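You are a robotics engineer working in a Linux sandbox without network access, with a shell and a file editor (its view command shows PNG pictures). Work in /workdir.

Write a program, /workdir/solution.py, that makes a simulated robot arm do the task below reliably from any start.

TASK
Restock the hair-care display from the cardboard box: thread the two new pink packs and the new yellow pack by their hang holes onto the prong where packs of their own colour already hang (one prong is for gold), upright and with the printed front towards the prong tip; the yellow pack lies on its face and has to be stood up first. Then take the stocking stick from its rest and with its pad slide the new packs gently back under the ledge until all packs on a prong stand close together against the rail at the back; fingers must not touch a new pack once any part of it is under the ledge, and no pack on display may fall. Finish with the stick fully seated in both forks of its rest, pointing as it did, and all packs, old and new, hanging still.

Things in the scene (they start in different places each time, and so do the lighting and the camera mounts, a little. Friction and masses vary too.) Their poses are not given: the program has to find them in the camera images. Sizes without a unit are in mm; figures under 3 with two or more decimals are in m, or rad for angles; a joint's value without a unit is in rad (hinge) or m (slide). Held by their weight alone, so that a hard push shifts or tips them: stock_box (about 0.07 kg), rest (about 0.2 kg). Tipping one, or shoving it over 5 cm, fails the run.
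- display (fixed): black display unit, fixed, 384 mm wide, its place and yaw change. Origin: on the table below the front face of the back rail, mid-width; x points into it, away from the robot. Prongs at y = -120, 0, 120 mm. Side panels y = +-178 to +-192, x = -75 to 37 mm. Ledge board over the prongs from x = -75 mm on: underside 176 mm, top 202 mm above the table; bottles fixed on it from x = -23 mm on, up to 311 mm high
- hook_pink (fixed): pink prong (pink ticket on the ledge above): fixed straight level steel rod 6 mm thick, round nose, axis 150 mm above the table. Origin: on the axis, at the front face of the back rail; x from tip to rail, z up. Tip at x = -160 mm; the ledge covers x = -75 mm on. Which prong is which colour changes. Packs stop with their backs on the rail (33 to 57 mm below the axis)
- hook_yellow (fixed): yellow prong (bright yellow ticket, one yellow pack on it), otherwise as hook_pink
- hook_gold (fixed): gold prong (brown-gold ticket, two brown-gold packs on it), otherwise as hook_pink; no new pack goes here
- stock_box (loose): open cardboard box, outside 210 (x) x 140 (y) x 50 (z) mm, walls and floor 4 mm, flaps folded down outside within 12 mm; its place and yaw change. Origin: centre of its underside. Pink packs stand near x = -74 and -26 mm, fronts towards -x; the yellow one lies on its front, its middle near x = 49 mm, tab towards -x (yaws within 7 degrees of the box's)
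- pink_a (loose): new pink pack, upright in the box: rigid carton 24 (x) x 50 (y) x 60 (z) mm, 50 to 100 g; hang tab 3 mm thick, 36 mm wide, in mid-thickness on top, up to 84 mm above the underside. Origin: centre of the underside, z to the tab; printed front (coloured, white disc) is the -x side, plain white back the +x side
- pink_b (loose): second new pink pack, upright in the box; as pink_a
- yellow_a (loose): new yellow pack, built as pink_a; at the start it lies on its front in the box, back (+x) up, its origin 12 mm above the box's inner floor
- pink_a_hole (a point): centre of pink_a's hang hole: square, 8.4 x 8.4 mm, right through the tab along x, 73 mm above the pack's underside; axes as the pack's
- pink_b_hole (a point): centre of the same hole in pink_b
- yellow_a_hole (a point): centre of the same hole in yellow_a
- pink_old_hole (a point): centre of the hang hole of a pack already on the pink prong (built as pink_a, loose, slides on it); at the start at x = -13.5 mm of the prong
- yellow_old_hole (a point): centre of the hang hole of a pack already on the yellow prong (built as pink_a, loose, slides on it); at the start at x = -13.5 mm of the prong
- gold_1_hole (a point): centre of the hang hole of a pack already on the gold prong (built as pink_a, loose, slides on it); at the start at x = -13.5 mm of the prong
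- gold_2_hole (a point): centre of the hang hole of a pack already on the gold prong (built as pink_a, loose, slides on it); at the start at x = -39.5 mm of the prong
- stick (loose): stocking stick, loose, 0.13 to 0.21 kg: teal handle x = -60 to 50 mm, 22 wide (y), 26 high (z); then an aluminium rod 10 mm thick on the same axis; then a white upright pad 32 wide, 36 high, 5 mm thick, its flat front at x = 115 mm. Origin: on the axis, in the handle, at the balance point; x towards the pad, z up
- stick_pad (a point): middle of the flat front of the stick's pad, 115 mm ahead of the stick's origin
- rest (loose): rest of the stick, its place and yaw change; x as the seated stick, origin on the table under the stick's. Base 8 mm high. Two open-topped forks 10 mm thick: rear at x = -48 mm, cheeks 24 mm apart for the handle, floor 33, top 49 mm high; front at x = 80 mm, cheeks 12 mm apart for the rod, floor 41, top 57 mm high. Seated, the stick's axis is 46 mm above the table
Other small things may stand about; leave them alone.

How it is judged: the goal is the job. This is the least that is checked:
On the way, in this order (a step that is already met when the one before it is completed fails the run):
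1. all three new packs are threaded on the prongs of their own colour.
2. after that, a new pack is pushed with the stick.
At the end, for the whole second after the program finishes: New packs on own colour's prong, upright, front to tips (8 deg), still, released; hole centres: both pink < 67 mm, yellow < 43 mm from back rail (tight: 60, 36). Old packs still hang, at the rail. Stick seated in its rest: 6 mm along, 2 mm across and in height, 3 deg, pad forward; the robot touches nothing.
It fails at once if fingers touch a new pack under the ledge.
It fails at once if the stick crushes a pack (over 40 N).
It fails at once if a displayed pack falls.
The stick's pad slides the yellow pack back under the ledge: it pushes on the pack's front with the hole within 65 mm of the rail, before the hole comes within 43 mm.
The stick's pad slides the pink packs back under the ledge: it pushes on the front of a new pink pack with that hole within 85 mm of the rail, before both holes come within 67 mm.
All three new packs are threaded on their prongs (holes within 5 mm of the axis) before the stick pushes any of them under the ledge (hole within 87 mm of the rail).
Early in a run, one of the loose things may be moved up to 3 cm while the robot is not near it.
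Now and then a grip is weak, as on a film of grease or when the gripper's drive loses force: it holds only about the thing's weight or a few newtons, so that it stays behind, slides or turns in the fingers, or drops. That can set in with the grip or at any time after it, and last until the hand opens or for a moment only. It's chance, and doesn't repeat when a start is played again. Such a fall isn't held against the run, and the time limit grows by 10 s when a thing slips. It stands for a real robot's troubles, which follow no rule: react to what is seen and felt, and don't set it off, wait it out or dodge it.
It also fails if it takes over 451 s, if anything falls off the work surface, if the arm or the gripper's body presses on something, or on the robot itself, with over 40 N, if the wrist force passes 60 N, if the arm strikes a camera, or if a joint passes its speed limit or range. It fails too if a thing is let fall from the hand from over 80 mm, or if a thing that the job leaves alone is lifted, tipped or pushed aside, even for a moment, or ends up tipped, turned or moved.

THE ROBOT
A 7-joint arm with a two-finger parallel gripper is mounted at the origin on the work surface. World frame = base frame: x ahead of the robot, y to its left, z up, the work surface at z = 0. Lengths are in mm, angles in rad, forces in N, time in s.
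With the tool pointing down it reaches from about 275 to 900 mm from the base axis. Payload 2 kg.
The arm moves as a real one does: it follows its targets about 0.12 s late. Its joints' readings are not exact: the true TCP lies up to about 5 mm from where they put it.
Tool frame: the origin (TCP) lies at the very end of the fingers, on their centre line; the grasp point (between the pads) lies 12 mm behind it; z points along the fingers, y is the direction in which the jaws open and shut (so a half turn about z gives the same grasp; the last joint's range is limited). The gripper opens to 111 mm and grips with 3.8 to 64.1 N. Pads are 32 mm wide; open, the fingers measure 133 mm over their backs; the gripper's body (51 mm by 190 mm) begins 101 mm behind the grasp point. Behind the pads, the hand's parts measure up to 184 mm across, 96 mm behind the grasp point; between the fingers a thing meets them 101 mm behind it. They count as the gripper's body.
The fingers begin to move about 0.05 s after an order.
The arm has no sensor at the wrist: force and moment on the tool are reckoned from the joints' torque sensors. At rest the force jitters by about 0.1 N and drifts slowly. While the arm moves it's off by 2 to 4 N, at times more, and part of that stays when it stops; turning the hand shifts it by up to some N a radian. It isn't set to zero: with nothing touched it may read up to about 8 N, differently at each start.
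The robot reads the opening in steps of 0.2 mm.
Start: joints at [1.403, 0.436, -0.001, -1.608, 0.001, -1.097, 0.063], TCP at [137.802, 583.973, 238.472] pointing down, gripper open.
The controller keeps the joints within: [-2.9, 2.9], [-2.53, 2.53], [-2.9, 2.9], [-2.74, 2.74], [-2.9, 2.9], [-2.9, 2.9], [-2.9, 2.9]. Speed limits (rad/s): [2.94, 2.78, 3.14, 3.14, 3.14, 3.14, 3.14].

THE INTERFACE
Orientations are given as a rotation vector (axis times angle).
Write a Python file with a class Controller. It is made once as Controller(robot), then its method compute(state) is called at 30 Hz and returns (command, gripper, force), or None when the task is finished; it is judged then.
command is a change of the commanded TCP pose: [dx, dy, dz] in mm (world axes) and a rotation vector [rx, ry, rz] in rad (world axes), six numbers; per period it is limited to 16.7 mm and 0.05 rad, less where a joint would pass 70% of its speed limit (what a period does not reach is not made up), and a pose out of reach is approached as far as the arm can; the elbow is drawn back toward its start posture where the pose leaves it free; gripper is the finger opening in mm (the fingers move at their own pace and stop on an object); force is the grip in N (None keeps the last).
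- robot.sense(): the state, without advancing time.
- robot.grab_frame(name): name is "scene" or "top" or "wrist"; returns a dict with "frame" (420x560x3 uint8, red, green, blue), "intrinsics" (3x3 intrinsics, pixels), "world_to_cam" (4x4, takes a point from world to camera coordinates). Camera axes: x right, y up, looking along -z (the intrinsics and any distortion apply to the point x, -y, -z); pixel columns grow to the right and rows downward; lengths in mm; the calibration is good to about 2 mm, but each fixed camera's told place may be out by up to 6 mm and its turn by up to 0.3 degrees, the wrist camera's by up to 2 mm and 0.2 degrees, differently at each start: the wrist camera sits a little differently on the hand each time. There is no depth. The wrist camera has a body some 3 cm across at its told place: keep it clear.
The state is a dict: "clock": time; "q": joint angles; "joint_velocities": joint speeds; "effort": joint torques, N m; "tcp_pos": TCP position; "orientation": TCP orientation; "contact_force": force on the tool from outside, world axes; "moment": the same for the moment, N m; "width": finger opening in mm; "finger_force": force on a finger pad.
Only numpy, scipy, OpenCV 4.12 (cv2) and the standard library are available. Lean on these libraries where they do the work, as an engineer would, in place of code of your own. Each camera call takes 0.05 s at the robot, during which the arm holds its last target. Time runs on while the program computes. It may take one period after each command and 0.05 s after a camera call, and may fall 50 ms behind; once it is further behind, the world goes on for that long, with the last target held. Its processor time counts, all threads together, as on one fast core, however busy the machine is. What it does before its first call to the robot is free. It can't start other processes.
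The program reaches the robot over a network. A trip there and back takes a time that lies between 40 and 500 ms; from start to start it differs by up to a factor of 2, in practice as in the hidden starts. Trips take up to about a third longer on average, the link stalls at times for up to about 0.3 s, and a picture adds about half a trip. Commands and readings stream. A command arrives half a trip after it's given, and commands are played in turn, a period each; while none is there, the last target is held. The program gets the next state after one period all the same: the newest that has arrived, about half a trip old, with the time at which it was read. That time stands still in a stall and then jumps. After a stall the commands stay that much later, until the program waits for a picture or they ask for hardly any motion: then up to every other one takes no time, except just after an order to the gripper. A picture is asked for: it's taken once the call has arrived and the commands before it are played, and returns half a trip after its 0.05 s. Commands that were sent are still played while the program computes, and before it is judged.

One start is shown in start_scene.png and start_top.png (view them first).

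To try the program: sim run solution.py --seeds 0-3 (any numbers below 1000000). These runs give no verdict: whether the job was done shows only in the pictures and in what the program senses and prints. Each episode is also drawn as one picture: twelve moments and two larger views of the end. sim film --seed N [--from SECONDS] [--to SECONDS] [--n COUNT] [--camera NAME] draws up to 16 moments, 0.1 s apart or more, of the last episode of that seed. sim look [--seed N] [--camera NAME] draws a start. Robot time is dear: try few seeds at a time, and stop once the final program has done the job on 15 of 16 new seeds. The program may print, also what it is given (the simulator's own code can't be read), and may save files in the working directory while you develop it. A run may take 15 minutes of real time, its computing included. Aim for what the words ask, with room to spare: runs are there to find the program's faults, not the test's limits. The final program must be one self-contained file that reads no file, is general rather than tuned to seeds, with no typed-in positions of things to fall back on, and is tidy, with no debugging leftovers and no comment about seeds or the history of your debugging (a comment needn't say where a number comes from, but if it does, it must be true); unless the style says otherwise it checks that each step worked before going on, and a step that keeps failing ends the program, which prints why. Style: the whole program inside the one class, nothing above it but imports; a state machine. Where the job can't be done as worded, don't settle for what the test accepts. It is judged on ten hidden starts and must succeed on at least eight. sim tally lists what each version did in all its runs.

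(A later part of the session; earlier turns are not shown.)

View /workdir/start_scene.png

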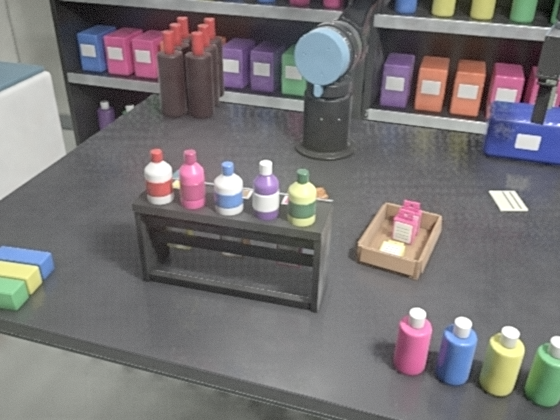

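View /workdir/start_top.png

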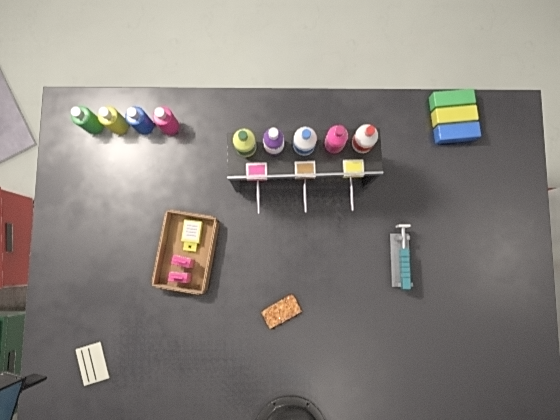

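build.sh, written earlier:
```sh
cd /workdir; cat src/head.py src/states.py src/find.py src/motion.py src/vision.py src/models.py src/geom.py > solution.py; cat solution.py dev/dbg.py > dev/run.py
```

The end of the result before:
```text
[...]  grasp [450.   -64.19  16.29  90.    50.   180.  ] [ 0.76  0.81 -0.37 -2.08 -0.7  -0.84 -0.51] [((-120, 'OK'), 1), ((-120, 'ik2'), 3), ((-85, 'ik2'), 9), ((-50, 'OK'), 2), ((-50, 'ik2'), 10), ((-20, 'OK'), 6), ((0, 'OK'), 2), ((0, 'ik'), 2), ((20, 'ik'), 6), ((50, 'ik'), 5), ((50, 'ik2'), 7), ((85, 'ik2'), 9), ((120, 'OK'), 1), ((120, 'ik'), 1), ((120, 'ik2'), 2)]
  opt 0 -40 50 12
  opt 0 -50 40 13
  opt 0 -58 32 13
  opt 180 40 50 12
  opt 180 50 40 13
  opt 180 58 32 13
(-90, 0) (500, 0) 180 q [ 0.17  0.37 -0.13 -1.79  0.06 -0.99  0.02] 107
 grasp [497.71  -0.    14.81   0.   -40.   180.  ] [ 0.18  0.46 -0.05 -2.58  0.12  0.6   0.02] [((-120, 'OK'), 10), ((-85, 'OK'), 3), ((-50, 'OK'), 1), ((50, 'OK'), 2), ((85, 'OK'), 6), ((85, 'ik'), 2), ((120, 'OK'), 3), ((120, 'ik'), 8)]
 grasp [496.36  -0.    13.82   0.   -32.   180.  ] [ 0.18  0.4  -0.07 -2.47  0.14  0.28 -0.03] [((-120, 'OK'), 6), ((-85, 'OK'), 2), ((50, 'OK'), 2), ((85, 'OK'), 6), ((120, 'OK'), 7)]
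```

```bash
cd /workdir; cat > dev/t14.py <<'EOF'
exec(open('dev/t13.py').read().split("trial((-90")[0].replace("if g>0: print","if 0: print").replace("cnt[turn,'ik']","cnt[turn,why]").replace("'ik2' if","'2'+why if"))
why=''
def follow(waypoints,start=None,joints=None,self=c):
        global why
        if start is None:
            start, joints = self.command, np.array(self.state["q"])
        allowed, stride = np.maximum(self.JOINT_RANGE, np.abs(joints) + 0.03), 3
        for before, goal in zip([start, *waypoints], waypoints):
            for pose in [*self._path(before, goal)[::stride], goal, goal]:
                place, turn, jacobian = self._kinematics(joints)
                error = np.r_[(pose[:3, 3] - place) / 1000, cv2.Rodrigues(pose[:3, :3] @ turn.T)[0].ravel()]
                inverse = jacobian.T @ np.linalg.inv(jacobian @ jacobian.T + 1e-4 * np.eye(6))
                pull = stride * self.POSTURE_PULL * (self.start_joints - joints)
                step = pull + inverse @ (error - jacobian @ pull)
                joints = joints + step
                if joints[3] > -0.4: why='str';return None
                if (np.abs(joints) > allowed).any(): why='lim%d'%(1+(np.abs(joints)-allowed).argmax());return None
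                if np.abs(step).max() > self.JOINT_STEP * stride: why='spd%d'%(1+np.abs(step).argmax());return None
        return joints
c._follow=follow
trial((-90,0),(450,-65),90);trial((-90,0),(450,65),270);trial((0,90),(450,-65),90);trial((90,0),(450,-65),90)
EOF
OMP_NUM_THREADS=1 python3 dev/t14.py
```

```text
(-90, 0) (450, -65) 90 q [ 0.03  0.27 -0.19 -1.94  0.06 -0.94  0.02] 107
 grasp [450.   -62.71  14.81  90.    40.   180.  ] [ 0.68  0.71 -0.37 -2.11 -0.63 -0.74 -0.65] [((-120, '2spd7'), 4), ((-120, 'lim7'), 8), ((-85, '2spd7'), 8), ((-50, '2spd7'), 3), ((50, 'lim7'), 2), ((85, '2spd7'), 8), ((120, '2spd1'), 11)]
 grasp [450.   -61.36  13.82  90.    32.   180.  ] [ 0.61  0.63 -0.35 -2.13 -0.55 -0.66 -0.8 ] [((-120, 'lim7'), 7), ((-85, '2spd7'), 5), ((-50, '2spd7'), 1), ((50, 'lim7'), 2), ((85, '2spd7'), 8), ((120, '2spd1'), 3), ((120, '2spd7'), 4), ((120, 'spd3'), 1), ((120, 'spd7'), 2)]
 grasp [450.   -64.19  16.29  90.    50.   180.  ] [ 0.76  0.81 -0.37 -2.08 -0.7  -0.84 -0.51] [((-120, '2spd7'), 11), ((-120, 'lim7'), 1), ((-85, '2spd7'), 8), ((-50, 'spd7'), 3), ((-20, 'spd7'), 1), ((20, 'lim7'), 1), ((50, '2spd7'), 1), ((50, 'lim7'), 2), ((85, '2spd7'), 8), ((120, '2spd1'), 10), ((120, '2spd7'), 2)]
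(-90, 0) (450, 65) 270 q [ 0.4   0.26 -0.13 -1.95  0.04 -0.93  0.04] 107
 grasp [450.    62.71  14.81 -90.    40.   180.  ] [-0.42  0.57  0.15 -2.04  0.77 -0.92  0.69] [((-120, 'OK'), 1), ((-120, 'lim4'), 3), ((-120, 'spd1'), 7), ((-120, 'spd5'), 1), ((-85, 'spd7'), 8), ((-50, 'spd7'), 3), ((50, 'lim7'), 2), ((85, '2spd7'), 8), ((120, '2spd1'), 11)]
 grasp [450.    61.36  13.82 -90.    32.   180.  ] [-0.31  0.51  0.12 -2.06  0.69 -0.82  0.82] [((-120, '2spd7'), 3), ((-120, 'OK'), 1), ((-120, 'lim4'), 3), ((-85, 'spd1'), 5), ((-50, 'spd7'), 1), ((50, 'lim7'), 2), ((85, '2spd7'), 8), ((120, '2spd1'), 8), ((120, '2spd3'), 2)]
 grasp [450.    64.19  16.29 -90.    50.   180.  ] [-0.54  0.66  0.2  -2.02  0.82 -1.03  0.57] [((-120, 'spd1'), 2), ((-120, 'spd3'), 1), ((-120, 'spd7'), 9), ((-85, 'spd7'), 8), ((-50, 'spd7'), 3), ((-20, 'spd7'), 1), ((20, 'lim7'), 1), ((50, '2spd7'), 2), ((50, 'spd7'), 1), ((85, '2spd7'), 8), ((120, '2spd1'), 9), ((120, '2spd7'), 3)]
(0, 90) (450, -65) 90 q [ 0.03  0.27 -0.19 -1.94  0.06 -0.94  0.02] 107
 grasp [450.   -62.71  15.81  90.    40.   180.  ] [ 0.68  0.7  -0.37 -2.11 -0.63 -0.74 -0.65] [((-120, 'spd7'), 1), ((-20, '2spd7'), 4), ((0, '2spd1'), 1), ((0, '2spd7'), 6), ((20, '2spd1'), 8), ((20, '2spd7'), 2), ((50, '2spd1'), 3), ((50, 'OK'), 7), ((50, 'spd7'), 1), ((120, 'lim7'), 4), ((120, 'spd5'), 2), ((120, 'spd7'), 1)]
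 grasp [450.   -61.36  14.82  90.    32.   180.  ] [ 0.6   0.63 -0.35 -2.13 -0.55 -0.67 -0.8 ] [((-20, '2spd7'), 4), ((0, '2spd1'), 2), ((0, '2spd7'), 6), ((20, '2spd1'), 7), ((20, '2spd7'), 1), ((20, 'spd2'), 1), ((20, 'spd5'), 1), ((50, '2spd7'), 1), ((50, 'OK'), 2), ((50, 'spd3'), 4), ((50, 'spd7'), 4), ((120, 'lim7'), 3), ((120, 'spd5'), 1), ((120, 'spd7'), 2)]
 grasp [450.   -62.71  21.81  90.    40.   180.  ] [ 0.68  0.69 -0.36 -2.11 -0.64 -0.75 -0.65] [((-120, 'spd7'), 1), ((-20, '2spd7'), 4), ((0, '2spd1'), 1), ((0, '2spd7'), 7), ((20, '2spd1'), 8), ((20, '2spd7'), 2), ((50, '2spd1'), 4), ((50, 'OK'), 6), ((50, 'spd7'), 1), ((120, 'lim7'), 4), ((120, 'spd5'), 2), ((120, 'spd7'), 1)]
 grasp [450.   -61.36  20.82  90.    32.   180.  ] [ 0.6   0.61 -0.34 -2.12 -0.55 -0.68 -0.8 ] [((-20, '2spd7'), 4), ((0, '2spd1'), 2), ((0, '2spd7'), 6), ((20, '2spd1'), 8), ((20, '2spd7'), 1), ((20, 'spd5'), 1), ((50, '2spd7'), 1), ((50, 'OK'), 2), ((50, 'spd3'), 4), ((50, 'spd7'), 4), ((120, 'lim7'), 3), ((120, 'spd5'), 1), ((120, 'spd7'), 2)]
 grasp [450.   -64.19  17.29  90.    50.   180.  ] [ 0.76  0.81 -0.37 -2.08 -0.7  -0.84 -0.51] [((-120, 'spd7'), 2), ((-85, 'lim7'), 2), ((-85, 'spd7'), 1), ((-50, '2spd7'), 1), ((-20, '2spd7'), 5), ((0, '2spd7'), 7), ((20, '2spd1'), 4), ((20, '2spd7'), 5), ((50, '2spd1'), 3), ((50, 'OK'), 8), ((85, 'OK'), 3), ((85, 'spd3'), 2), ((120, 'lim7'), 5), ((120, 'spd5'), 4), ((120, 'spd7'), 2)]
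 grasp [450.   -62.71  27.81  90.    40.   180.  ] [ 0.67  0.67 -0.35 -2.11 -0.64 -0.77 -0.66] [((-120, 'spd7'), 1), ((-20, '2spd7'), 4), ((0, '2spd1'), 1), ((0, '2spd7'), 7), ((20, '2spd1'), 8), ((20, '2spd7'), 2), ((50, '2spd1'), 4), ((50, 'OK'), 6), ((50, 'spd7'), 1), ((120, 'lim7'), 4), ((120, 'spd5'), 2), ((120, 'spd7'), 1)]
 grasp [450.   -61.36  26.82  90.    32.   180.  ] [ 0.59  0.6  -0.33 -2.12 -0.55 -0.7  -0.8 ] [((-20, '2spd7'), 4), ((0, '2spd1'), 2), ((0, '2spd7'), 6), ((20, '2spd1'), 8), ((20, '2spd7'), 1), ((20, 'spd6'), 1), ((50, '2spd7'), 1), ((50, 'OK'), 2), ((50, 'route'), 1), ((50, 'spd3'), 3), ((50, 'spd7'), 4), ((120, 'lim7'), 3), ((120, 'spd5'), 1), ((120, 'spd7'), 2)]
 grasp [450.   -64.19  23.29  90.    50.   180.  ] [ 0.75  0.79 -0.37 -2.08 -0.7  -0.86 -0.52] [((-120, 'spd7'), 2), ((-85, 'lim7'), 2), ((-85, 'spd7'), 1), ((-50, '2spd7'), 1), ((-20, '2spd7'), 5), ((0, '2spd7'), 7), ((20, '2spd1'), 3), ((20, '2spd7'), 6), ((50, '2spd1'), 4), ((50, 'OK'), 7), ((85, 'OK'), 3), ((85, 'spd3'), 2), ((120, 'lim7'), 5), ((120, 'spd5'), 3), ((120, 'spd7'), 2)]
 grasp [450.   -64.19  29.29  90.    50.   180.  ] [ 0.75  0.78 -0.36 -2.08 -0.7  -0.87 -0.52] [((-120, 'spd7'), 1), ((-85, 'lim7'), 2), ((-50, '2spd7'), 1), ((-20, '2spd7'), 5), ((0, '2spd7'), 7), ((20, '2spd1'), 3), ((20, '2spd7'), 7), ((50, '2spd1'), 4), ((50, 'OK'), 7), ((85, 'OK'), 2), ((85, 'spd3'), 2), ((120, 'lim7'), 5), ((120, 'spd5'), 2), ((120, 'spd7'), 2)]
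(90, 0) (450, -65) 90 q [ 0.03  0.27 -0.19 -1.94  0.06 -0.94  0.02] 107
 grasp [450.   -62.71  14.81  90.    40.   180.  ] [ 0.68  0.71 -0.37 -2.11 -0.63 -0.74 -0.65] [((-120, '2spd7'), 3), ((-85, '2spd1'), 2), ((-85, '2spd7'), 7), ((-50, '2spd1'), 9), ((-50, 'spd7'), 1), ((-20, 'OK'), 2), ((20, 'spd5'), 1), ((20, 'spd7'), 1), ((50, '2spd7'), 1), ((50, 'lim7'), 9), ((85, '2spd7'), 9), ((120, '2spd7'), 4)]
 grasp [450.   -61.36  13.82  90.    32.   180.  ] [ 0.61  0.63 -0.35 -2.13 -0.55 -0.66 -0.8 ] [((-120, '2spd7'), 3), ((-85, '2spd1'), 3), ((-85, '2spd7'), 6), ((-50, '2spd6'), 1), ((-50, '2spd7'), 3), ((-50, 'OK'), 2), ((-50, 'spd3'), 1), ((-50, 'spd5'), 1), ((-50, 'spd7'), 1), ((-20, 'spd3'), 2), ((20, 'spd7'), 1), ((50, 'lim7'), 8), ((85, '2spd7'), 6), ((120, '2spd7'), 1)]
 grasp [450.   -64.19  16.29  90.    50.   180.  ] [ 0.76  0.81 -0.37 -2.08 -0.7  -0.84 -0.51] [((-120, '2spd7'), 3), ((-120, 'OK'), 1), ((-85, '2spd7'), 9), ((-50, '2spd1'), 10), ((-50, 'OK'), 2), ((-20, 'OK'), 6), ((0, 'OK'), 2), ((0, 'spd3'), 2), ((20, 'spd3'), 1), ((20, 'spd5'), 3), ((20, 'spd7'), 2), ((50, '2spd7'), 7), ((50, 'lim7'), 5), ((85, '2spd7'), 9), ((120, '2spd7'), 2), ((120, 'OK'), 1), ((120, 'spd7'), 1)]
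```

```bash
cd /workdir; cat > /tmp/e2.py <<'EOF'
import sys; sys.path.insert(0,'dev'); from ed import *
between('src/motion.py','        ends = []\n        for pose in (start, goal):','        time = np.linspace','''        ends, per_tilt = [], 2.6
        for pose in (start, goal):
            yaw, pitch, roll = Rotation.from_matrix(pose[:3, :3] * (1, -1, -1)).as_euler("ZYX")
            bearing = np.arctan2(pose[1, 3], pose[0, 3])
            twist = (yaw - bearing + np.pi) % (2 * np.pi) - np.pi
            ends.append(np.r_[pose[:3, 3], bearing + twist, pitch, roll])
            per_tilt = max(per_tilt, 6 * abs(np.sin(twist)))    # s/rad: tilting sideways swings the whole arm
        change = ends[1] - ends[0]
        distance = np.linalg.norm(change[:3])
        duration = max(1.875 * distance / speed, np.sqrt(distance / 140), 0.3,
                       np.linalg.norm(change[3:] * (1.7, per_tilt, per_tilt)) * max(1, 150 / speed))
''')
EOF
python3 /tmp/e2.py; sh build.sh; for i in 0 1 2 3; do OMP_NUM_THREADS=1 python3 dev/t12.py $i > /tmp/o$i.txt 2>&1 & done; wait; cat /tmp/o[0-3].txt;OMP_NUM_THREADS=1 python3 dev/t14.py | cut -c1-330
```

```text
(-90, 0) [  83.33  -10.98 -197.55]
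(500, 0)   0: ---   30: ---   60: ---   90: ---  120: -55  150: -55  180:  58  210:  89  240: -58  270: ---  300: ---  330: --- 
(450, -65)   0: ---   30: -89   60: ---   90: -55  120: -55  150: ---  180: -89  210: -89  240: -58  270: -55  300: ---  330: --- 
(450, 130)   0: ---   30: ---   60:  58   90:  58  120:  58  150:  58  180:  58  210:  92  240:  93  270:  58  300:  58  330: --- 
(400, -130)   0: ---   30:  76   60: -55   90: -55  120: ---  150: ---  180:  85  210: -93  240: -58  270: -55  300: -58  330:  76 
(500, -130)   0: ---   30: ---   60: ---   90: -89  120: -55  150: -55  180: -92  210: -58  240: -55  270: -55  300: -89  330: --- 
(90, 0) [  83.33  -10.98 -197.55]
(500, 0)   0: ---   30: ---   60: ---   90: ---  120: -16  150:  16  180:  16  210: -16  240: -16  270: ---  300: ---  330: --- 
(450, -65)   0: ---   30: -16   60: ---   90: -16  120: -58  150: ---  180: -16  210: -16  240: -16  270: -16  300: ---  330: --- 
(450, 130)   0: ---   30: ---   60: -13   90: -13  120: -13  150: -13  180: -43  210: -13  240: -13  270: -13  300: -13  330: --- 
(400, -130)   0: ---   30: -58   60: -59   90: -59  120: ---  150: ---  180: -58  210: -58  240: -59  270: -59  300: -59  330: -59 
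(500, -130)   0: ---   30: ---   60: ---   90:  16  120: -57  150:  13  180: -57  210: -16  240:  13  270: -16  300:  16  330: --- 
(0, 90) [  83.33  -10.98 -197.55]
(500, 0)   0: ---   30: ---   60: ---   90:   0  120:   0  150:   0  180:   0  210:   0  240:   0  270:   4  300: ---  330: --- 
(450, -65)   0:  -4   30:  -4   60: ---   90:  -4  120:  -4  150: ---  180:  -4  210:  -4  240:  -4  270:  -4  300: ---  330: --- 
(450, 130)   0: ---   30: ---   60:   8   90:   8  120:   8  150:   7  180: ---  210:   7  240:   8  270:   8  300:   7  330: --- 
(400, -130)   0: ---   30:  -9   60:  -9   90:  -9  120: ---  150: ---  180:  -8  210:  -8  240:  -9  270:  -9  300:  -9  330:  -9 
(500, -130)   0: ---   30: ---   60: ---   90:  -8  120:  -8  150:  -8  180:  -8  210:  -8  240:  -8  270:  -8  300:  -8  330: --- 
(0, -90) [  83.33  -10.98 -197.55]
(500, 0)   0: ---   30: ---   60: ---   90:  -4  120:   0  150:   0  180:   0  210:  -4  240:   0  270:   0  300: ---  330: --- 
(450, -65)   0:  -4   30:  -4   60: ---   90:  -4  120:  -4  150: ---  180:  -7  210:  -7  240:  -4  270:  -4  300: ---  330: --- 
(450, 130)   0: ---   30: ---   60:   8   90:   8  120:   8  150:   8  180: ---  210:  -7  240:  -7  270:   8  300:   8  330: --- 
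(400, -130)   0: ---   30:  -4   60:  -9   90:  -9  120: ---  150: ---  180: ---  210:  -8  240:  -8  270:  -9  300:  -9  330:  -4 
(500, -130)   0: ---   30: ---   60: ---   90:  -4  120:  -7  150:   0  180:  -7  210:  -7  240:  -7  270:  -7  300:   0  330: --- 
(-90, 0) (450, -65) 90 q [ 0.03  0.27 -0.19 -1.94  0.06 -0.94  0.02] 107
 grasp [450.   -62.71  14.81 -90.   -40.   180.  ] [ 0.83  0.81 -0.57 -2.06 -0.41 -0.66  2.29] [((-120, 'OK'), 10), ((-85, 'OK'), 3), ((-50, 'OK'), 1), ((50, 'OK'), 2), ((85, 'OK'), 8), ((120, 'OK'), 11)]
 grasp [450.   -62.71  14.81  90.    40.   180.  ] [ 0.7   0.72 -0.39 -2.11 -0.61 -0.73 -0.67] [((-120, '2spd7'), 1), ((-120, 'OK'), 3), ((-120, 'lim7'), 8), ((-85, 'OK'), 8), ((-50, '2spd7'), 2), ((-50, 'OK'), 1), ((50, 'lim7'), 2), ((85, 'OK'), 8), ((120, 'OK'), 11)]
 grasp [450.   -61.36  13.82 -90.   -32.   180.  ] [ 0.74  0.71 -0.53 -2.08 -0.34 -0.62  2.16] [((-120, 'OK'), 6), ((-85, 'OK'), 2), ((50, 'OK'), 2), ((85, 'OK'), 6), ((120, 'OK'), 7)]
 grasp [450.   -61.36  13.82  90.    32.   180.  ] [ 0.62  0.64 -0.37 -2.12 -0.53 -0.66 -0.81] [((-120, 'lim7'), 7), ((-85, 'OK'), 5), ((-50, '2spd7'), 1), ((50, 'lim7'), 2), ((85, 'OK'), 8), ((120, '2spd7'), 3), ((120, 'OK'), 5), ((120, 'spd7'), 2)]
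 grasp [ 450.    -64.19   16.29  -90.    -50.   -180.  ] [ 0.91  0.93 -0.59 -2.03 -0.47 -0.74  2.42] [((-120, 'OK'), 12), ((-85, 'OK'), 8), ((-50, 'OK'), 3), ((-20, 'OK'), 1), ((20, 'OK'), 1), ((50, 'OK'), 3), ((85, 'OK'), 8), ((120, 'OK'), 7), ((120, 'spd1'), 3), ((120, 'spd3'), 2)]
 grasp [450.   -64.19  16.29  90.    50.   180.  ] [ 0.78  0.83 -0.41 -2.08 -0.67 -0.83 -0.54] [((-120, '2spd7'), 6), ((-120, 'OK'), 5), ((-120, 'lim7'), 1), ((-85, 'OK'), 8), ((-50, 'OK'), 3), ((-20, 'lim7'), 1), ((20, 'lim7'), 1), ((50, 'OK'), 1), ((50, 'lim7'), 2), ((85, 'OK'), 8), ((120, 'OK'), 12)]
(-90, 0) (450, 65) 270 q [ 0.4   0.26 -0.13 -1.95  0.04 -0.93  0.04] 107
 grasp [450.    62.71  14.81  90.   -40.   180.  ] [-0.44  0.57  0.18 -2.05  0.76 -0.91 -2.44] [((-120, 'OK'), 10), ((-85, 'OK'), 3), ((-50, 'OK'), 1), ((50, 'OK'), 2), ((85, 'OK'), 8), ((120, 'OK'), 11)]
 grasp [450.    62.71  14.81 -90.    40.   180.  ] [-0.43  0.57  0.16 -2.05  0.76 -0.91  0.69] [((-120, '2spd3'), 2), ((-120, 'OK'), 3), ((-120, 'lim4'), 6), ((-120, 'spd1'), 1), ((-85, 'OK'), 6), ((-85, 'spd7'), 2), ((-50, '2spd7'), 2), ((-50, 'OK'), 1), ((50, 'lim7'), 2), ((85, 'OK'), 8), ((120, 'OK'), 11)]
 grasp [450.    61.36  13.82  90.   -32.   180.  ] [-0.34  0.5   0.15 -2.07  0.68 -0.81 -2.3 ] [((-120, 'OK'), 6), ((-85, 'OK'), 2), ((50, 'OK'), 2), ((85, 'OK'), 6), ((120, 'OK'), 7)]
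 grasp [450.    61.36  13.82 -90.    32.   180.  ] [-0.31  0.51  0.12 -2.07  0.69 -0.82  0.83] [((-120, '2spd3'), 1), ((-120, '2spd7'), 2), ((-120, 'OK'), 1), ((-120, 'lim4'), 2), ((-120, 'spd1'), 1), ((-85, 'OK'), 1), ((-85, 'lim4'), 1), ((-85, 'spd1'), 2), ((-85, 'spd3'), 1), ((-50, 'spd7'), 1), ((50, 'lim7'), 2), ((85, 'OK'),
 grasp [450.    64.19  16.29  90.   -50.   180.  ] [-0.55  0.66  0.22 -2.02  0.81 -1.02 -2.56] [((-120, 'OK'), 1), ((-120, 'spd7'), 11), ((-85, 'OK'), 8), ((-50, 'OK'), 3), ((-20, 'OK'), 1), ((20, 'OK'), 1), ((50, 'OK'), 3), ((85, 'OK'), 8), ((120, 'OK'), 12)]
 grasp [450.    64.19  16.29 -90.    50.   180.  ] [-0.55  0.66  0.21 -2.02  0.82 -1.02  0.57] [((-120, '2spd7'), 6), ((-120, 'OK'), 5), ((-120, 'spd3'), 1), ((-85, 'OK'), 8), ((-50, 'OK'), 3), ((-20, 'lim7'), 1), ((20, 'lim7'), 1), ((50, 'OK'), 1), ((50, 'lim7'), 2), ((85, 'OK'), 8), ((120, 'OK'), 12)]
(0, 90) (450, -65) 90 q [ 0.03  0.27 -0.19 -1.94  0.06 -0.94  0.02] 107
 grasp [ 450.    -62.71   15.81  -90.    -40.   -180.  ] [ 0.83  0.81 -0.57 -2.06 -0.41 -0.67  2.29] [((-20, 'OK'), 4), ((0, 'OK'), 7), ((20, 'OK'), 10), ((50, 'OK'), 8), ((50, 'lim4'), 3), ((120, 'OK'), 7)]
 grasp [450.   -62.71  15.81  90.    40.   180.  ] [ 0.7   0.72 -0.39 -2.11 -0.61 -0.73 -0.67] [((-120, 'lim7'), 1), ((-20, 'OK'), 4), ((0, 'OK'), 7), ((20, 'OK'), 10), ((50, 'OK'), 10), ((50, 'spd7'), 1), ((120, 'lim7'), 7)]
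 grasp [450.   -61.36  14.82  90.    32.   180.  ] [ 0.62  0.64 -0.37 -2.12 -0.53 -0.66 -0.81] [((-20, 'OK'), 4), ((0, 'OK'), 8), ((20, '2spd7'), 1), ((20, 'OK'), 9), ((50, '2spd6'), 1), ((50, 'OK'), 5), ((50, 'spd3'), 2), ((50, 'spd7'), 3), ((120, 'lim7'), 6)]
 grasp [ 450.    -61.36   14.82  -90.    -32.   -180.  ] [ 0.73  0.71 -0.53 -2.08 -0.35 -0.62  2.16] [((-20, 'OK'), 3), ((0, 'OK'), 6), ((20, 'OK'), 6), ((50, 'OK'), 6), ((50, 'lim4'), 1), ((120, 'OK'), 5)]
 grasp [ 450.    -62.71   21.81  -90.    -40.   -180.  ] [ 0.82  0.79 -0.56 -2.06 -0.43 -0.68  2.3 ] [((-20, 'OK'), 4), ((0, 'OK'), 8), ((20, 'OK'), 10), ((50, 'OK'), 8), ((50, 'lim4'), 3), ((120, 'OK'), 7)]
 grasp [450.   -62.71  21.81  90.    40.   180.  ] [ 0.7   0.7  -0.38 -2.11 -0.61 -0.75 -0.67] [((-120, 'lim7'), 1), ((-20, 'OK'), 4), ((0, 'OK'), 8), ((20, 'OK'), 10), ((50, 'OK'), 10), ((50, 'spd7'), 1), ((120, 'lim7'), 7)]
 grasp [450.   -61.36  20.82  90.    32.   180.  ] [ 0.61  0.62 -0.36 -2.12 -0.53 -0.68 -0.81] [((-20, 'OK'), 4), ((0, 'OK'), 8), ((20, '2spd7'), 1), ((20, 'OK'), 9), ((50, '2spd7'), 1), ((50, 'OK'), 5), ((50, 'lim4'), 1), ((50, 'spd3'), 2), ((50, 'spd7'), 2), ((120, 'lim7'), 6)]
 grasp [ 450.    -61.36   20.82  -90.    -32.   -180.  ] [ 0.73  0.69 -0.52 -2.08 -0.36 -0.64  2.17] [((-20, 'OK'), 4), ((0, 'OK'), 6), ((20, 'OK'), 6), ((50, 'OK'), 6), ((50, 'lim4'), 1), ((120, 'OK'), 5)]
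 grasp [ 450.    -64.19   17.29  -90.    -50.   -180.  ] [ 0.91  0.93 -0.59 -2.03 -0.47 -0.75  2.42] [((-120, 'OK'), 2), ((-85, 'OK'), 2), ((-50, 'OK'), 1), ((-20, 'OK'), 5), ((0, 'OK'), 7), ((20, 'OK'), 7), ((20, 'spd1'), 2), ((50, 'spd1'), 3), ((50, 'spd3'), 8), ((85, 'lim7'), 1), ((85, 'spd1'), 1), ((85, 'spd3'), 3), ((120, '
 grasp [450.   -64.19  17.29  90.    50.   180.  ] [ 0.78  0.82 -0.41 -2.08 -0.67 -0.83 -0.54] [((-120, 'OK'), 1), ((-120, 'lim7'), 1), ((-85, 'lim7'), 3), ((-50, 'OK'), 1), ((-20, 'OK'), 5), ((0, 'OK'), 7), ((20, 'OK'), 9), ((50, 'OK'), 11), ((85, 'OK'), 5), ((120, '2spd7'), 1), ((120, 'lim7'), 9), ((120, 'spd7'), 1)]
 grasp [ 450.    -62.71   27.81  -90.    -40.   -180.  ] [ 0.81  0.77 -0.55 -2.07 -0.44 -0.7   2.31] [((-20, 'OK'), 4), ((0, 'OK'), 8), ((20, 'OK'), 10), ((50, 'OK'), 8), ((50, 'lim4'), 3), ((120, 'OK'), 7)]
 grasp [450.   -62.71  27.81  90.    40.   180.  ] [ 0.69  0.68 -0.38 -2.11 -0.62 -0.76 -0.68] [((-120, 'lim7'), 1), ((-20, 'OK'), 4), ((0, 'OK'), 8), ((20, 'OK'), 10), ((50, 'OK'), 10), ((50, 'spd7'), 1), ((120, 'lim7'), 7)]
 grasp [450.   -61.36  26.82  90.    32.   180.  ] [ 0.61  0.6  -0.35 -2.12 -0.54 -0.69 -0.81] [((-20, 'OK'), 4), ((0, 'OK'), 8), ((20, 'OK'), 9), ((20, 'spd6'), 1), ((50, '2spd7'), 1), ((50, 'OK'), 4), ((50, 'route'), 1), ((50, 'spd1'), 1), ((50, 'spd3'), 1), ((50, 'spd7'), 3), ((120, 'lim7'), 6)]
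 grasp [ 450.    -61.36   26.82  -90.    -32.   -180.  ] [ 0.72  0.67 -0.51 -2.08 -0.38 -0.65  2.18] [((-20, 'OK'), 4), ((0, 'OK'), 6), ((20, 'OK'), 6), ((50, 'OK'), 6), ((50, 'lim4'), 1), ((120, 'OK'), 5)]
 grasp [ 450.    -64.19   23.29  -90.    -50.   -180.  ] [ 0.9   0.91 -0.58 -2.04 -0.49 -0.76  2.43] [((-120, 'OK'), 2), ((-85, 'OK'), 2), ((-50, 'OK'), 1), ((-20, 'OK'), 5), ((0, 'OK'), 7), ((20, 'OK'), 7), ((20, 'spd1'), 1), ((20, 'spd3'), 1), ((50, 'spd1'), 3), ((50, 'spd3'), 8), ((85, 'lim7'), 1), ((85, 'spd1'), 3), ((85, 's
 grasp [450.   -64.19  23.29  90.    50.   180.  ] [ 0.78  0.81 -0.4  -2.08 -0.67 -0.84 -0.54] [((-120, 'OK'), 1), ((-120, 'lim7'), 1), ((-85, 'lim7'), 3), ((-50, 'OK'), 1), ((-20, 'OK'), 5), ((0, 'OK'), 7), ((20, 'OK'), 9), ((50, 'OK'), 11), ((85, 'OK'), 5), ((120, '2spd7'), 1), ((120, 'lim7'), 8), ((120, 'spd7'), 1)]
 grasp [ 450.    -64.19   29.29  -90.    -50.   -180.  ] [ 0.9   0.89 -0.57 -2.04 -0.5  -0.78  2.44] [((-120, 'OK'), 1), ((-85, 'OK'), 1), ((-20, 'OK'), 5), ((0, 'OK'), 7), ((20, 'OK'), 8), ((20, 'spd1'), 1), ((20, 'spd3'), 1), ((50, 'spd1'), 4), ((50, 'spd3'), 7), ((85, 'lim7'), 1), ((85, 'spd1'), 2), ((85, 'spd3'), 1), ((120, 
 grasp [450.   -64.19  29.29  90.    50.   180.  ] [ 0.77  0.79 -0.4  -2.08 -0.68 -0.86 -0.55] [((-120, 'lim7'), 1), ((-85, 'lim7'), 2), ((-50, 'OK'), 1), ((-20, 'OK'), 5), ((0, 'OK'), 7), ((20, 'OK'), 10), ((50, 'OK'), 11), ((85, 'OK'), 4), ((120, 'lim7'), 8), ((120, 'spd7'), 1)]
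(90, 0) (450, -65) 90 q [ 0.03  0.27 -0.19 -1.94  0.06 -0.94  0.02] 107
 grasp [450.   -62.71  14.81  90.    40.   180.  ] [ 0.7   0.72 -0.39 -2.11 -0.61 -0.73 -0.67] [((-120, '2spd7'), 1), ((-120, 'OK'), 2), ((-85, 'OK'), 9), ((-50, 'OK'), 9), ((-50, 'spd7'), 1), ((-20, 'OK'), 2), ((20, 'lim7'), 2), ((50, '2spd7'), 1), ((50, 'lim7'), 9), ((85, '2spd7'), 1), ((85, 'OK'), 8), ((120, '2spd7'), 1), ((1
 grasp [ 450.    -62.71   14.81  -90.    -40.   -180.  ] [ 0.83  0.81 -0.57 -2.06 -0.41 -0.66  2.29] [((-120, 'OK'), 3), ((-85, 'OK'), 9), ((-50, 'OK'), 8), ((-50, 'lim4'), 2), ((-20, 'lim4'), 2), ((20, 'OK'), 2), ((50, 'OK'), 10), ((85, 'OK'), 4)]
 grasp [450.   -61.36  13.82  90.    32.   180.  ] [ 0.62  0.64 -0.37 -2.12 -0.53 -0.66 -0.81] [((-120, 'OK'), 2), ((-120, 'lim7'), 1), ((-85, 'OK'), 9), ((-50, '2spd7'), 2), ((-50, 'OK'), 5), ((-50, 'spd7'), 2), ((-20, 'spd3'), 2), ((20, 'lim7'), 1), ((50, 'lim7'), 8), ((85, '2spd7'), 1), ((85, 'OK'), 5), ((120, '2spd7'), 1)]
 grasp [ 450.    -61.36   13.82  -90.    -32.   -180.  ] [ 0.74  0.71 -0.53 -2.08 -0.34 -0.62  2.16] [((-120, 'OK'), 3), ((-85, 'OK'), 6), ((-50, 'OK'), 4), ((-20, 'lim4'), 2), ((20, 'OK'), 1), ((50, 'OK'), 8), ((85, 'OK'), 3)]
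 grasp [450.   -64.19  16.29  90.    50.   180.  ] [ 0.78  0.83 -0.41 -2.08 -0.67 -0.83 -0.54] [((-120, 'OK'), 4), ((-85, 'OK'), 9), ((-50, 'OK'), 12), ((-20, 'OK'), 6), ((0, 'OK'), 4), ((20, 'lim7'), 3), ((20, 'spd3'), 2), ((20, 'spd7'), 1), ((50, '2spd7'), 6), ((50, 'OK'), 1), ((50, 'lim7'), 5), ((85, 'OK'), 9), ((120, 'OK'), 
 grasp [ 450.    -64.19   16.29  -90.    -50.   -180.  ] [ 0.91  0.93 -0.59 -2.03 -0.47 -0.74  2.42] [((-120, 'OK'), 4), ((-85, 'OK'), 9), ((-50, 'OK'), 3), ((-50, 'spd1'), 3), ((-50, 'spd3'), 6), ((-20, 'spd1'), 2), ((-20, 'spd3'), 4), ((0, 'lim7'), 2), ((0, 'spd3'), 2), ((20, 'OK'), 3), ((20, 'spd3'), 2), ((20, 'spd7'), 1), ((
```

```bash
cd /workdir; cat > /tmp/e3.py <<'EOF'
import sys; sys.path.insert(0,'dev'); from ed import *
between('src/motion.py','    def _places(','    def _can_put(','''    def _places(self, pose, upright, obstacles):
        """Free places for a pack, the nearest and best turned first.

        Either upright with its front to the robot, or on the face it lies on with its tab to
        one side, from where it can be stood up.
        """
        depths = (-235, -285, -345) if upright else (-285, -320)
        spots = [self._apply(self.display, (x, y, 0)) for x in depths for y in (-130, -65, 0, 65, 130)]
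        if upright:
            attitude, room = np.eye(4), self._blocks((-22, 22, -48, 48, 0, 130))
            turns = (0, -20, 20, -50, 50, -85, 85, -120, 120)
            if sum(map(len, self.loose.values())) >= len(self.to_hang) - 1:
                spots += [self._apply(self.box, (x, 0, 0)) for x in (-30, 10, 50)]
        else:
            on_side = abs(pose[2, 1]) > abs(pose[2, 0])
            quarter = 90 * np.sign(pose[2, int(on_side)])
            attitude = self._pose(30, 0, 25, -quarter, 0, quarter) if on_side else self._pose(30, 0, 12, 0, -quarter)
            attitude[:3, :3] *= (1, 1, 1)
            room, turns = self._blocks((-56, 36, -48, 48, 0, 60)), (-90, 90)
        places = []
        for spot, turn in itertools.product(spots, turns):
            bearing = np.degrees(np.arctan2(spot[1], spot[0]))
            place = self._pose(*spot[:2], self._floor(spot), bearing / 2 + turn)
            if self._gap(place @ room, obstacles[1:]) > 5:
                distance, angle = self._difference(place @ attitude, pose)
                places.append(((abs(turn) if upright else angle / 2) + distance / 5, place @ attitude))
        return [place for _, place in sorted(places, key=lambda item: item[0])]

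''')
sub('src/motion.py',("            attitude[:3, :3] *= (1, 1, 1)\n",""),
("        leads_on = functools.cache(lambda index: upright or self._plan_reposition(places[index], True, obstacles))\n",""),
("free = (item for item in enumerate(places) if self._can_put(item[1], grasp, width, obstacles))","free = (place for place in places if self._can_put(place, grasp, width, obstacles))"),
("for index, place in itertools","for place in itertools"),(" and leads_on(index):     # < 0: the",":      # and the"),("(-260, np.clip","(-290, np.clip"))
sub('src/head.py',("import functools\n",""))
EOF
python3 /tmp/e3.py; sh build.sh; python3 - <<'EOF'
import sys;sys.path.insert(0,'/workdir')
import numpy as np
from solution import Controller as C
for q in (90,-90):
    print(np.round(C._pose(30,0,25,-q,0,q)[:3,:3]),np.round(C._pose(30,0,12,0,-q)[:3,:3]),sep='\n')
EOF
```

```text
[[ 0.  0. -1.]
 [-1.  0. -0.]
 [ 0.  1.  0.]]
[[ 0. -0. -1.]
 [ 0.  1. -0.]
 [ 1.  0.  0.]]
[[ 0. -0. -1.]
 [ 1.  0.  0.]
 [ 0. -1.  0.]]
[[ 0.  0.  1.]
 [ 0.  1.  0.]
 [-1.  0.  0.]]
```

```bash
cd /workdir; python3 - <<'EOF'
import sys; sys.path.insert(0,'dev'); from ed import *
sub('src/motion.py',("            attitude = self._pose(30, 0, 25, -quarter, 0, quarter) if on_side else self._pose(30, 0, 12, 0, -quarter)\n",
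"""            attitude = (self._pose(30, 0, 25, -quarter, 0, quarter) if on_side
                        else self._pose(30, 0, 12, 90 - quarter, -quarter))
"""))
EOF
sh build.sh; for i in 1 2 3 4; do OMP_NUM_THREADS=1 timeout 400 python3 dev/t11.py $i 50 > /tmp/o$i.txt 2>&1 & done; wait; cat /tmp/o[1-4].txt
```

```text
fail 0 (0, 90) table [-142.04  128.1    25.  ] tab [ 0.82 -0.57  0.  ] x [0.57 0.82 0.  ]
[(('box', 'ok', 1), 8), (('box', 'ok', 2), 5), (('box', 'ok', 3), 1), (('drags',), 6), (('table', 'fail', 0), 1), (('table', 'ok', 0), 6), (('table', 'ok', 1), 16), (('table', 'ok', 2), 12), (('table', 'ok', 3), 1)] [0.13 0.29 0.74]
fail 0 (90, 0) box [49.07 21.5  16.  ] tab [-1.   -0.09  0.  ] x [-0. -0. -1.]
fail 0 (-90, 0) box [-58.11 -19.97  16.  ] tab [0.26 0.97 0.  ] x [-0. -0.  1.]
[(('box', 'fail', 0), 2), (('box', 'ok', 0), 1), (('box', 'ok', 1), 6), (('box', 'ok', 2), 5), (('drags',), 5), (('table', 'ok', 0), 5), (('table', 'ok', 1), 14), (('table', 'ok', 2), 16), (('table', 'ok', 3), 1)] [0.13 0.25 0.95]
fail 0 (0, -90) table [-110.04 -131.11   25.  ] tab [ 0.71 -0.71  0.  ] x [-0.71 -0.71  0.  ]
fail 0 (0, 0) table [-113.97   24.14   30.  ] tab [0. 0. 1.] x [-1.   -0.09  0.  ]
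[(('box', 'ok', 1), 11), (('box', 'ok', 2), 3), (('drags',), 8), (('table', 'fail', 0), 2), (('table', 'ok', 0), 4), (('table', 'ok', 1), 14), (('table', 'ok', 2), 16)] [0.13 0.27 3.63]
fail 0 (-90, 0) box [49.74 37.81 16.  ] tab [-1.   -0.09  0.  ] x [0. 0. 1.]
[(('box', 'fail', 0), 1), (('box', 'ok', 1), 6), (('box', 'ok', 2), 4), (('drags',), 6), (('table', 'ok', 0), 1), (('table', 'ok', 1), 24), (('table', 'ok', 2), 12), (('table', 'ok', 3), 2)] [0.15 0.25 0.58]
```

```bash
cd /workdir; cat > /tmp/e4.py <<'EOF'
import sys; sys.path.insert(0,'dev'); from ed import *
between('src/motion.py','        middle = self._apply(pose, (0, 0, 36))','        for grasp, width, outside, joints in self._grasps(self.pack_model, pose, options, obstacles):\n            start','''        middle = self._apply(pose, (0, 0, 36))
        floor, blocks = self._floor(middle), pose @ self.pack_model["bulk"]
        y = self._apply(np.linalg.inv(self.display), middle)[1]
        goal = self.box[:3, 3] if floor else self._apply(self.display, (-290, np.clip(y, -100, 100), 0))
        slide = (goal - middle) * (1, 1, 0) + (0, 0, 3)
        options = []
        for (point, parts), yaw, tilt, side in itertools.product(
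                ((middle, blocks), (self._apply(pose, (0, 0, 82)), blocks[1:])),        # the whole pack, or its tab
                range(-90, 91, 15), (0, 25, 40, 50), (0, -5, 5)):
            rise = np.sin(np.radians(tilt))
            tool = self._down(*point[:2], max(point[2] - 12, floor + 5 + 16 * rise), yaw, tilt)
            across = (np.vstack([self._corners(block) for block in parts]) - tool[:3, 3]) @ tool[:3, 1]
            tool, width = tool @ self._pose(y=(across.max() + across.min()) / 2 + side), np.ptp(across)
            if width + self.SPARE <= self.WIDE_OPEN and self._gap(tool @ self._hand(width + self.SPARE), blocks) > 2:
                askew = 1 - np.abs(tool[:3, 1] @ pose[:3, :3]).max()
                options.append((100 * askew + tilt / 5 + abs(side) - 15 * len(parts), np.linalg.inv(pose) @ tool, width))
''')
sub('src/motion.py',('''        options = []
        for (yaw, width), tilt, sign, shift''','''        options = [(30, self._grasp_at(0, 0, 62, 0, 0), 50)] * upright      # by the shoulders, above the box's wall
        for (yaw, width), tilt, sign, shift'''))
sub('src/states.py',("self._jaws(10, self.PACK_GRIP / 2)","self._jaws(0, self.PACK_GRIP / 2)"))
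EOF
python3 /tmp/e4.py; sh build.sh
cat > dev/t15.py <<'EOF'
from show import *
import collections
rng=np.random.default_rng(int(sys.argv[1]));res=collections.Counter();T=[]
mount=pickle.load(open('log/62134.pkl','rb'))['mount']
for trial in range(int(sys.argv[2])):
    c=Controller(None);c.mount=mount
    c.display=c._pose(rng.uniform(720,750),rng.uniform(-30,35),0,rng.uniform(-5,5));c.box=c._pose(rng.uniform(470,545),rng.uniform(265,360),0,rng.uniform(-15,15))
    c.stick=c._pose(rng.uniform(435,490),rng.uniform(-315,-265),46,rng.uniform(-12,12));c.stick_zone=c.stick@c._blocks((-72,127,-36,36,-46,26))
    c.clutter=c._blocks((275,385,-25,85,0,40));c.start_joints=np.array([1.403,.436,0,-1.608,0,-1.097,.063])
    c.near_prong={'pink':c.display};c.prong_of={'pink':rng.choice([-120,0,120])}
    while 1:
        loc=[c._pose(-74+rng.uniform(-3,3),rng.uniform(-8,8),4,rng.uniform(-7,7)),c._pose(-26+rng.uniform(-3,3),rng.uniform(-8,8),4,rng.uniform(-7,7)),c._pose(49+rng.uniform(-3,3),rng.uniform(-8,8),16,rng.uniform(-7,7),-90)@c._pose(z=-30)]
        k=rng.integers(3);a=rng.uniform(0,6.3);d=rng.uniform(15,30)*np.array([np.cos(a),np.sin(a),0])*(len(sys.argv)<4);loc[k]=c._shifted(loc[k],d)
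        B=[p@c.pack_model['bulk'] for p in loc]
        if min(c._gap(B[i],np.concatenate([c.box_model['bulk']]+B[:i])) for i in range(3))>0: break
    c.loose={'pink':[c.box@loc[0],c.box@loc[1]],'yellow':[c.box@loc[2]]};seq=''
    while c.to_hang:
        col=c.to_hang[0];P=c.loose[col].pop(int(np.argmin([np.hypot(*p[:2,3]) for p in c.loose[col]])))
        look=c._down(*P[:2,3],215,c._yaw(c.box))
        q=c._follow([c._down(480,150,220,10),look],c._down(137.8,584,238.5,76.7),c.start_joints);c.state={'q':q};c.command=look
        t=time.time()
        ob=c._obstacles();plan=c._plan_threading(P,ob) or c._plan_reposition(P,True,ob) or c._plan_reposition(P,False,ob)
        if plan is None:
            plan=c._plan_drag(P,ob)
            if plan is None: seq+='F';break
            pl=c._shifted(P,(plan[2]-plan[1])[:3,3]*(1,1,0));seq+='d'
        else: pl=plan[3];seq+=col[0].upper() if pl is None else ('u' if c._floor(pl[:3,3]) else 't') if pl[2,2]>.9 else 'l'
        T.append(time.time()-t)
        if pl is None: c.to_hang.pop(0)
        else: c.loose[col].append(pl)
        if len(seq)>9: seq+='X';break
    res[seq]+=1
    if seq[-1] in 'FX': print(seq,k,p6(loc[k]))
print(res,np.percentile(T,[50,90,100]))
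EOF
for i in 1 2 3; do OMP_NUM_THREADS=1 timeout 400 python3 dev/t15.py $i 60 > /tmp/o$i.txt 2>&1 & done;  OMP_NUM_THREADS=1 python3 dev/t15.py 4 60 x > /tmp/o4.txt 2>&1; wait; cat /tmp/o[1-4].txt; grep -h "best" log/{52729,59124,99979,53741}.txt | head -30;  grep -h "_track_box" log/{52729,59124,99979,53741}.txt | head -30
```

```text
F 1 [-42.62 -15.07   4.    -6.45   0.     0.  ]
PPF 2 [ 92.71  25.    16.    -4.84 -90.     0.  ]
F 0 [-62.91 -22.02   4.    -4.2    0.     0.  ]
Counter({'PPuY': 26, 'tPPuY': 15, 'PPduY': 11, 'PtPuY': 4, 'F': 2, 'PPF': 1, 'dPPuY': 1}) [0.04 0.15 0.54]
PPF 2 [ 86.88  34.2   16.     0.64 -90.     0.  ]
PPF 2 [ 94.26  26.17  16.    -3.15 -90.     0.  ]
Counter({'PPuY': 33, 'PPduY': 11, 'tPPuY': 9, 'PtPuY': 5, 'PPF': 2}) [0.05 0.16 0.45]
Counter({'PPuY': 32, 'tPPuY': 11, 'PtPuY': 7, 'PPduY': 6, 'PPtY': 2, 'dPPuY': 1, 'tPPtY': 1}) [0.04 0.15 0.57]
Counter({'PPuY': 60}) [0.04 0.13 0.19]
18.3   best 5 pink 0.88 [424.47 326.34   4.16   6.2    0.16  -0.04] cpu 0.48
18.3   best 5 pink 0.85 [473.14 330.3    2.8    1.5    0.19  -0.06] cpu 0.39
18.3   best 5 yellow 0.49 [451.02 332.51  16.98 154.43 -89.97  29.75] cpu 0.48
53.8   best 18 pink 0.83 [473.34 330.56   4.18   1.41   0.25   0.04] cpu 0.40
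53.8   best 18 yellow 0.91 [589.41 341.24  15.67 -21.52 -89.86  24.57] cpu 0.52
85.3   best 29 yellow 0.82 [ 589.24  340.91   15.72 -156.96  -89.93  159.84] cpu 0.45
118.6   best 36 yellow 0.85 [514.47 334.21   4.17  17.12   0.1   -0.02] cpu 0.39
151.2   best 49 teal 0.81 [ 469.91 -266.83   46.41    9.2    -0.06   -0.  ] cpu 0.29
164.1   best 55 teal 0.83 [ 468.38 -267.21   46.6     9.8    -0.02    0.04] cpu 0.27
225.9   best 68 teal 0.81 [ 469.8  -266.49   46.09    9.68   -0.09   -0.02] cpu 0.26
18.5   best 5 pink 0.84 [467.83 282.63   3.27  13.35   0.3    0.02] cpu 0.45
18.5   best 5 pink 0.83 [415.97 273.09   1.33   8.19   0.16  -0.13] cpu 0.42
18.5   best 5 yellow 0.91 [580.54 305.34  14.68 -15.81 -89.81  22.17] cpu 0.52
55.0   best 18 pink 0.82 [467.86 282.66   3.17  13.22   0.27   0.08] cpu 0.47
55.0   best 18 yellow 0.90 [580.58 305.35  14.65 -11.03 -89.81  17.38] cpu 0.40
87.8   best 29 yellow 0.85 [ 580.19  305.14   14.44 -146.35  -89.92  152.54] cpu 0.54
121.7   best 36 yellow 0.85 [503.37 292.5    3.11  15.31   0.19   0.15] cpu 0.44
156.3   best 49 teal 0.82 [ 485.4  -310.81   45.42   -3.44    0.08    0.  ] cpu 0.29
223.1   best 62 teal 0.80 [ 485.53 -310.55   45.29   -3.72    0.11   -0.07] cpu 0.28
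19.4   best 5 pink 0.87 [440.8  293.52   5.51  11.48   0.16   0.  ] cpu 0.46
19.4   best 5 pink 0.88 [495.19 293.25   4.6   18.51   0.17   0.01] cpu 0.38
19.4   best 5 yellow 0.54 [ 474.15  284.59   15.11 -131.3   -89.94  -33.5 ] cpu 0.47
56.8   best 18 pink 0.81 [495.17 293.24   5.26  18.22   0.17   0.14] cpu 0.60
56.8   best 18 yellow 0.87 [608.08 321.44  17.14  21.05 -89.93  -5.49] cpu 0.68
89.8   best 29 yellow 0.83 [ 608.07  320.95   17.29 -144.99  -89.94  160.29] cpu 0.51
122.7   best 36 yellow 0.87 [527.79 308.26   5.49  15.22   0.16   0.05] cpu 0.43
155.5   best 49 teal 0.84 [ 458.86 -315.63   47.29    9.14   -0.06    0.06] cpu 0.34
217.1   best 62 teal 0.82 [ 458.83 -314.87   46.87    8.93   -0.04   -0.  ] cpu 0.27
16.6   best 5 pink 0.78 [433.76 302.59   3.82  -8.61   0.18  -0.11] cpu 0.66
16.6   best 5 pink 0.83 [480.38 302.68   3.91 -10.74   0.32   0.05] cpu 0.61
0.9   fit 1 _track_box box [499.28 338.9    0.05   0.78   0.    -0.  ] sup 0.23
18.3   fit 5 _track_box box [500.48 335.09   0.86   1.48   0.01   0.02] sup 0.62
53.8   fit 18 _track_box box [500.24 334.64   1.34   1.66  -0.02   0.03] sup 0.68
85.3   fit 29 _track_box box [503.76 333.62   1.91   1.3   -0.02   0.04] sup 0.51
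118.6   fit 36 _track_box box [499.45 334.31   1.57   1.51  -0.04   0.06] sup 0.42
1.1   fit 1 _track_box box [491.42 286.45   0.02   8.7    0.    -0.  ] sup 0.24
18.5   fit 5 _track_box box [493.01 290.74  -0.47   9.11   0.04  -0.01] sup 0.21
55.0   fit 18 _track_box box [492.37 290.64  -0.68   9.1    0.07  -0.02] sup 0.21
87.8   fit 29 _track_box box [491.59 290.41   0.63   8.88   0.06  -0.02] sup 0.36
121.7   fit 36 _track_box box [490.92 290.38  -0.86   9.06   0.06  -0.03] sup 0.12
0.9   fit 1 _track_box box [514.97 299.14   0.1   13.93  -0.     0.  ] sup 0.16
19.4   fit 5 _track_box box [517.67 306.3    1.79  14.02   0.01   0.01] sup 0.64
56.8   fit 18 _track_box box [517.83 306.11   2.65  14.     0.     0.04] sup 0.65
89.8   fit 29 _track_box box [518.71 305.63   4.55  13.93  -0.03   0.04] sup 0.56
122.7   fit 36 _track_box box [516.47 305.6    3.48  13.98  -0.04   0.06] sup 0.71
0.7   fit 1 _track_box box [503.52 284.29   0.08 -14.1   -0.    -0.  ] sup 0.22
16.6   fit 5 _track_box box [503.99 291.17   0.54 -13.75   0.01   0.01] sup 0.15
46.7   fit 18 _track_box box [504.99 290.82   1.15 -13.71   0.06   0.02] sup 0.43
71.0   fit 29 _track_box box [505.28 290.22   2.07 -13.54   0.06   0.03] sup 0.68
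107.2   fit 36 _track_box box [504.2  290.89   1.31 -13.64   0.06   0.04] sup 0.44
```

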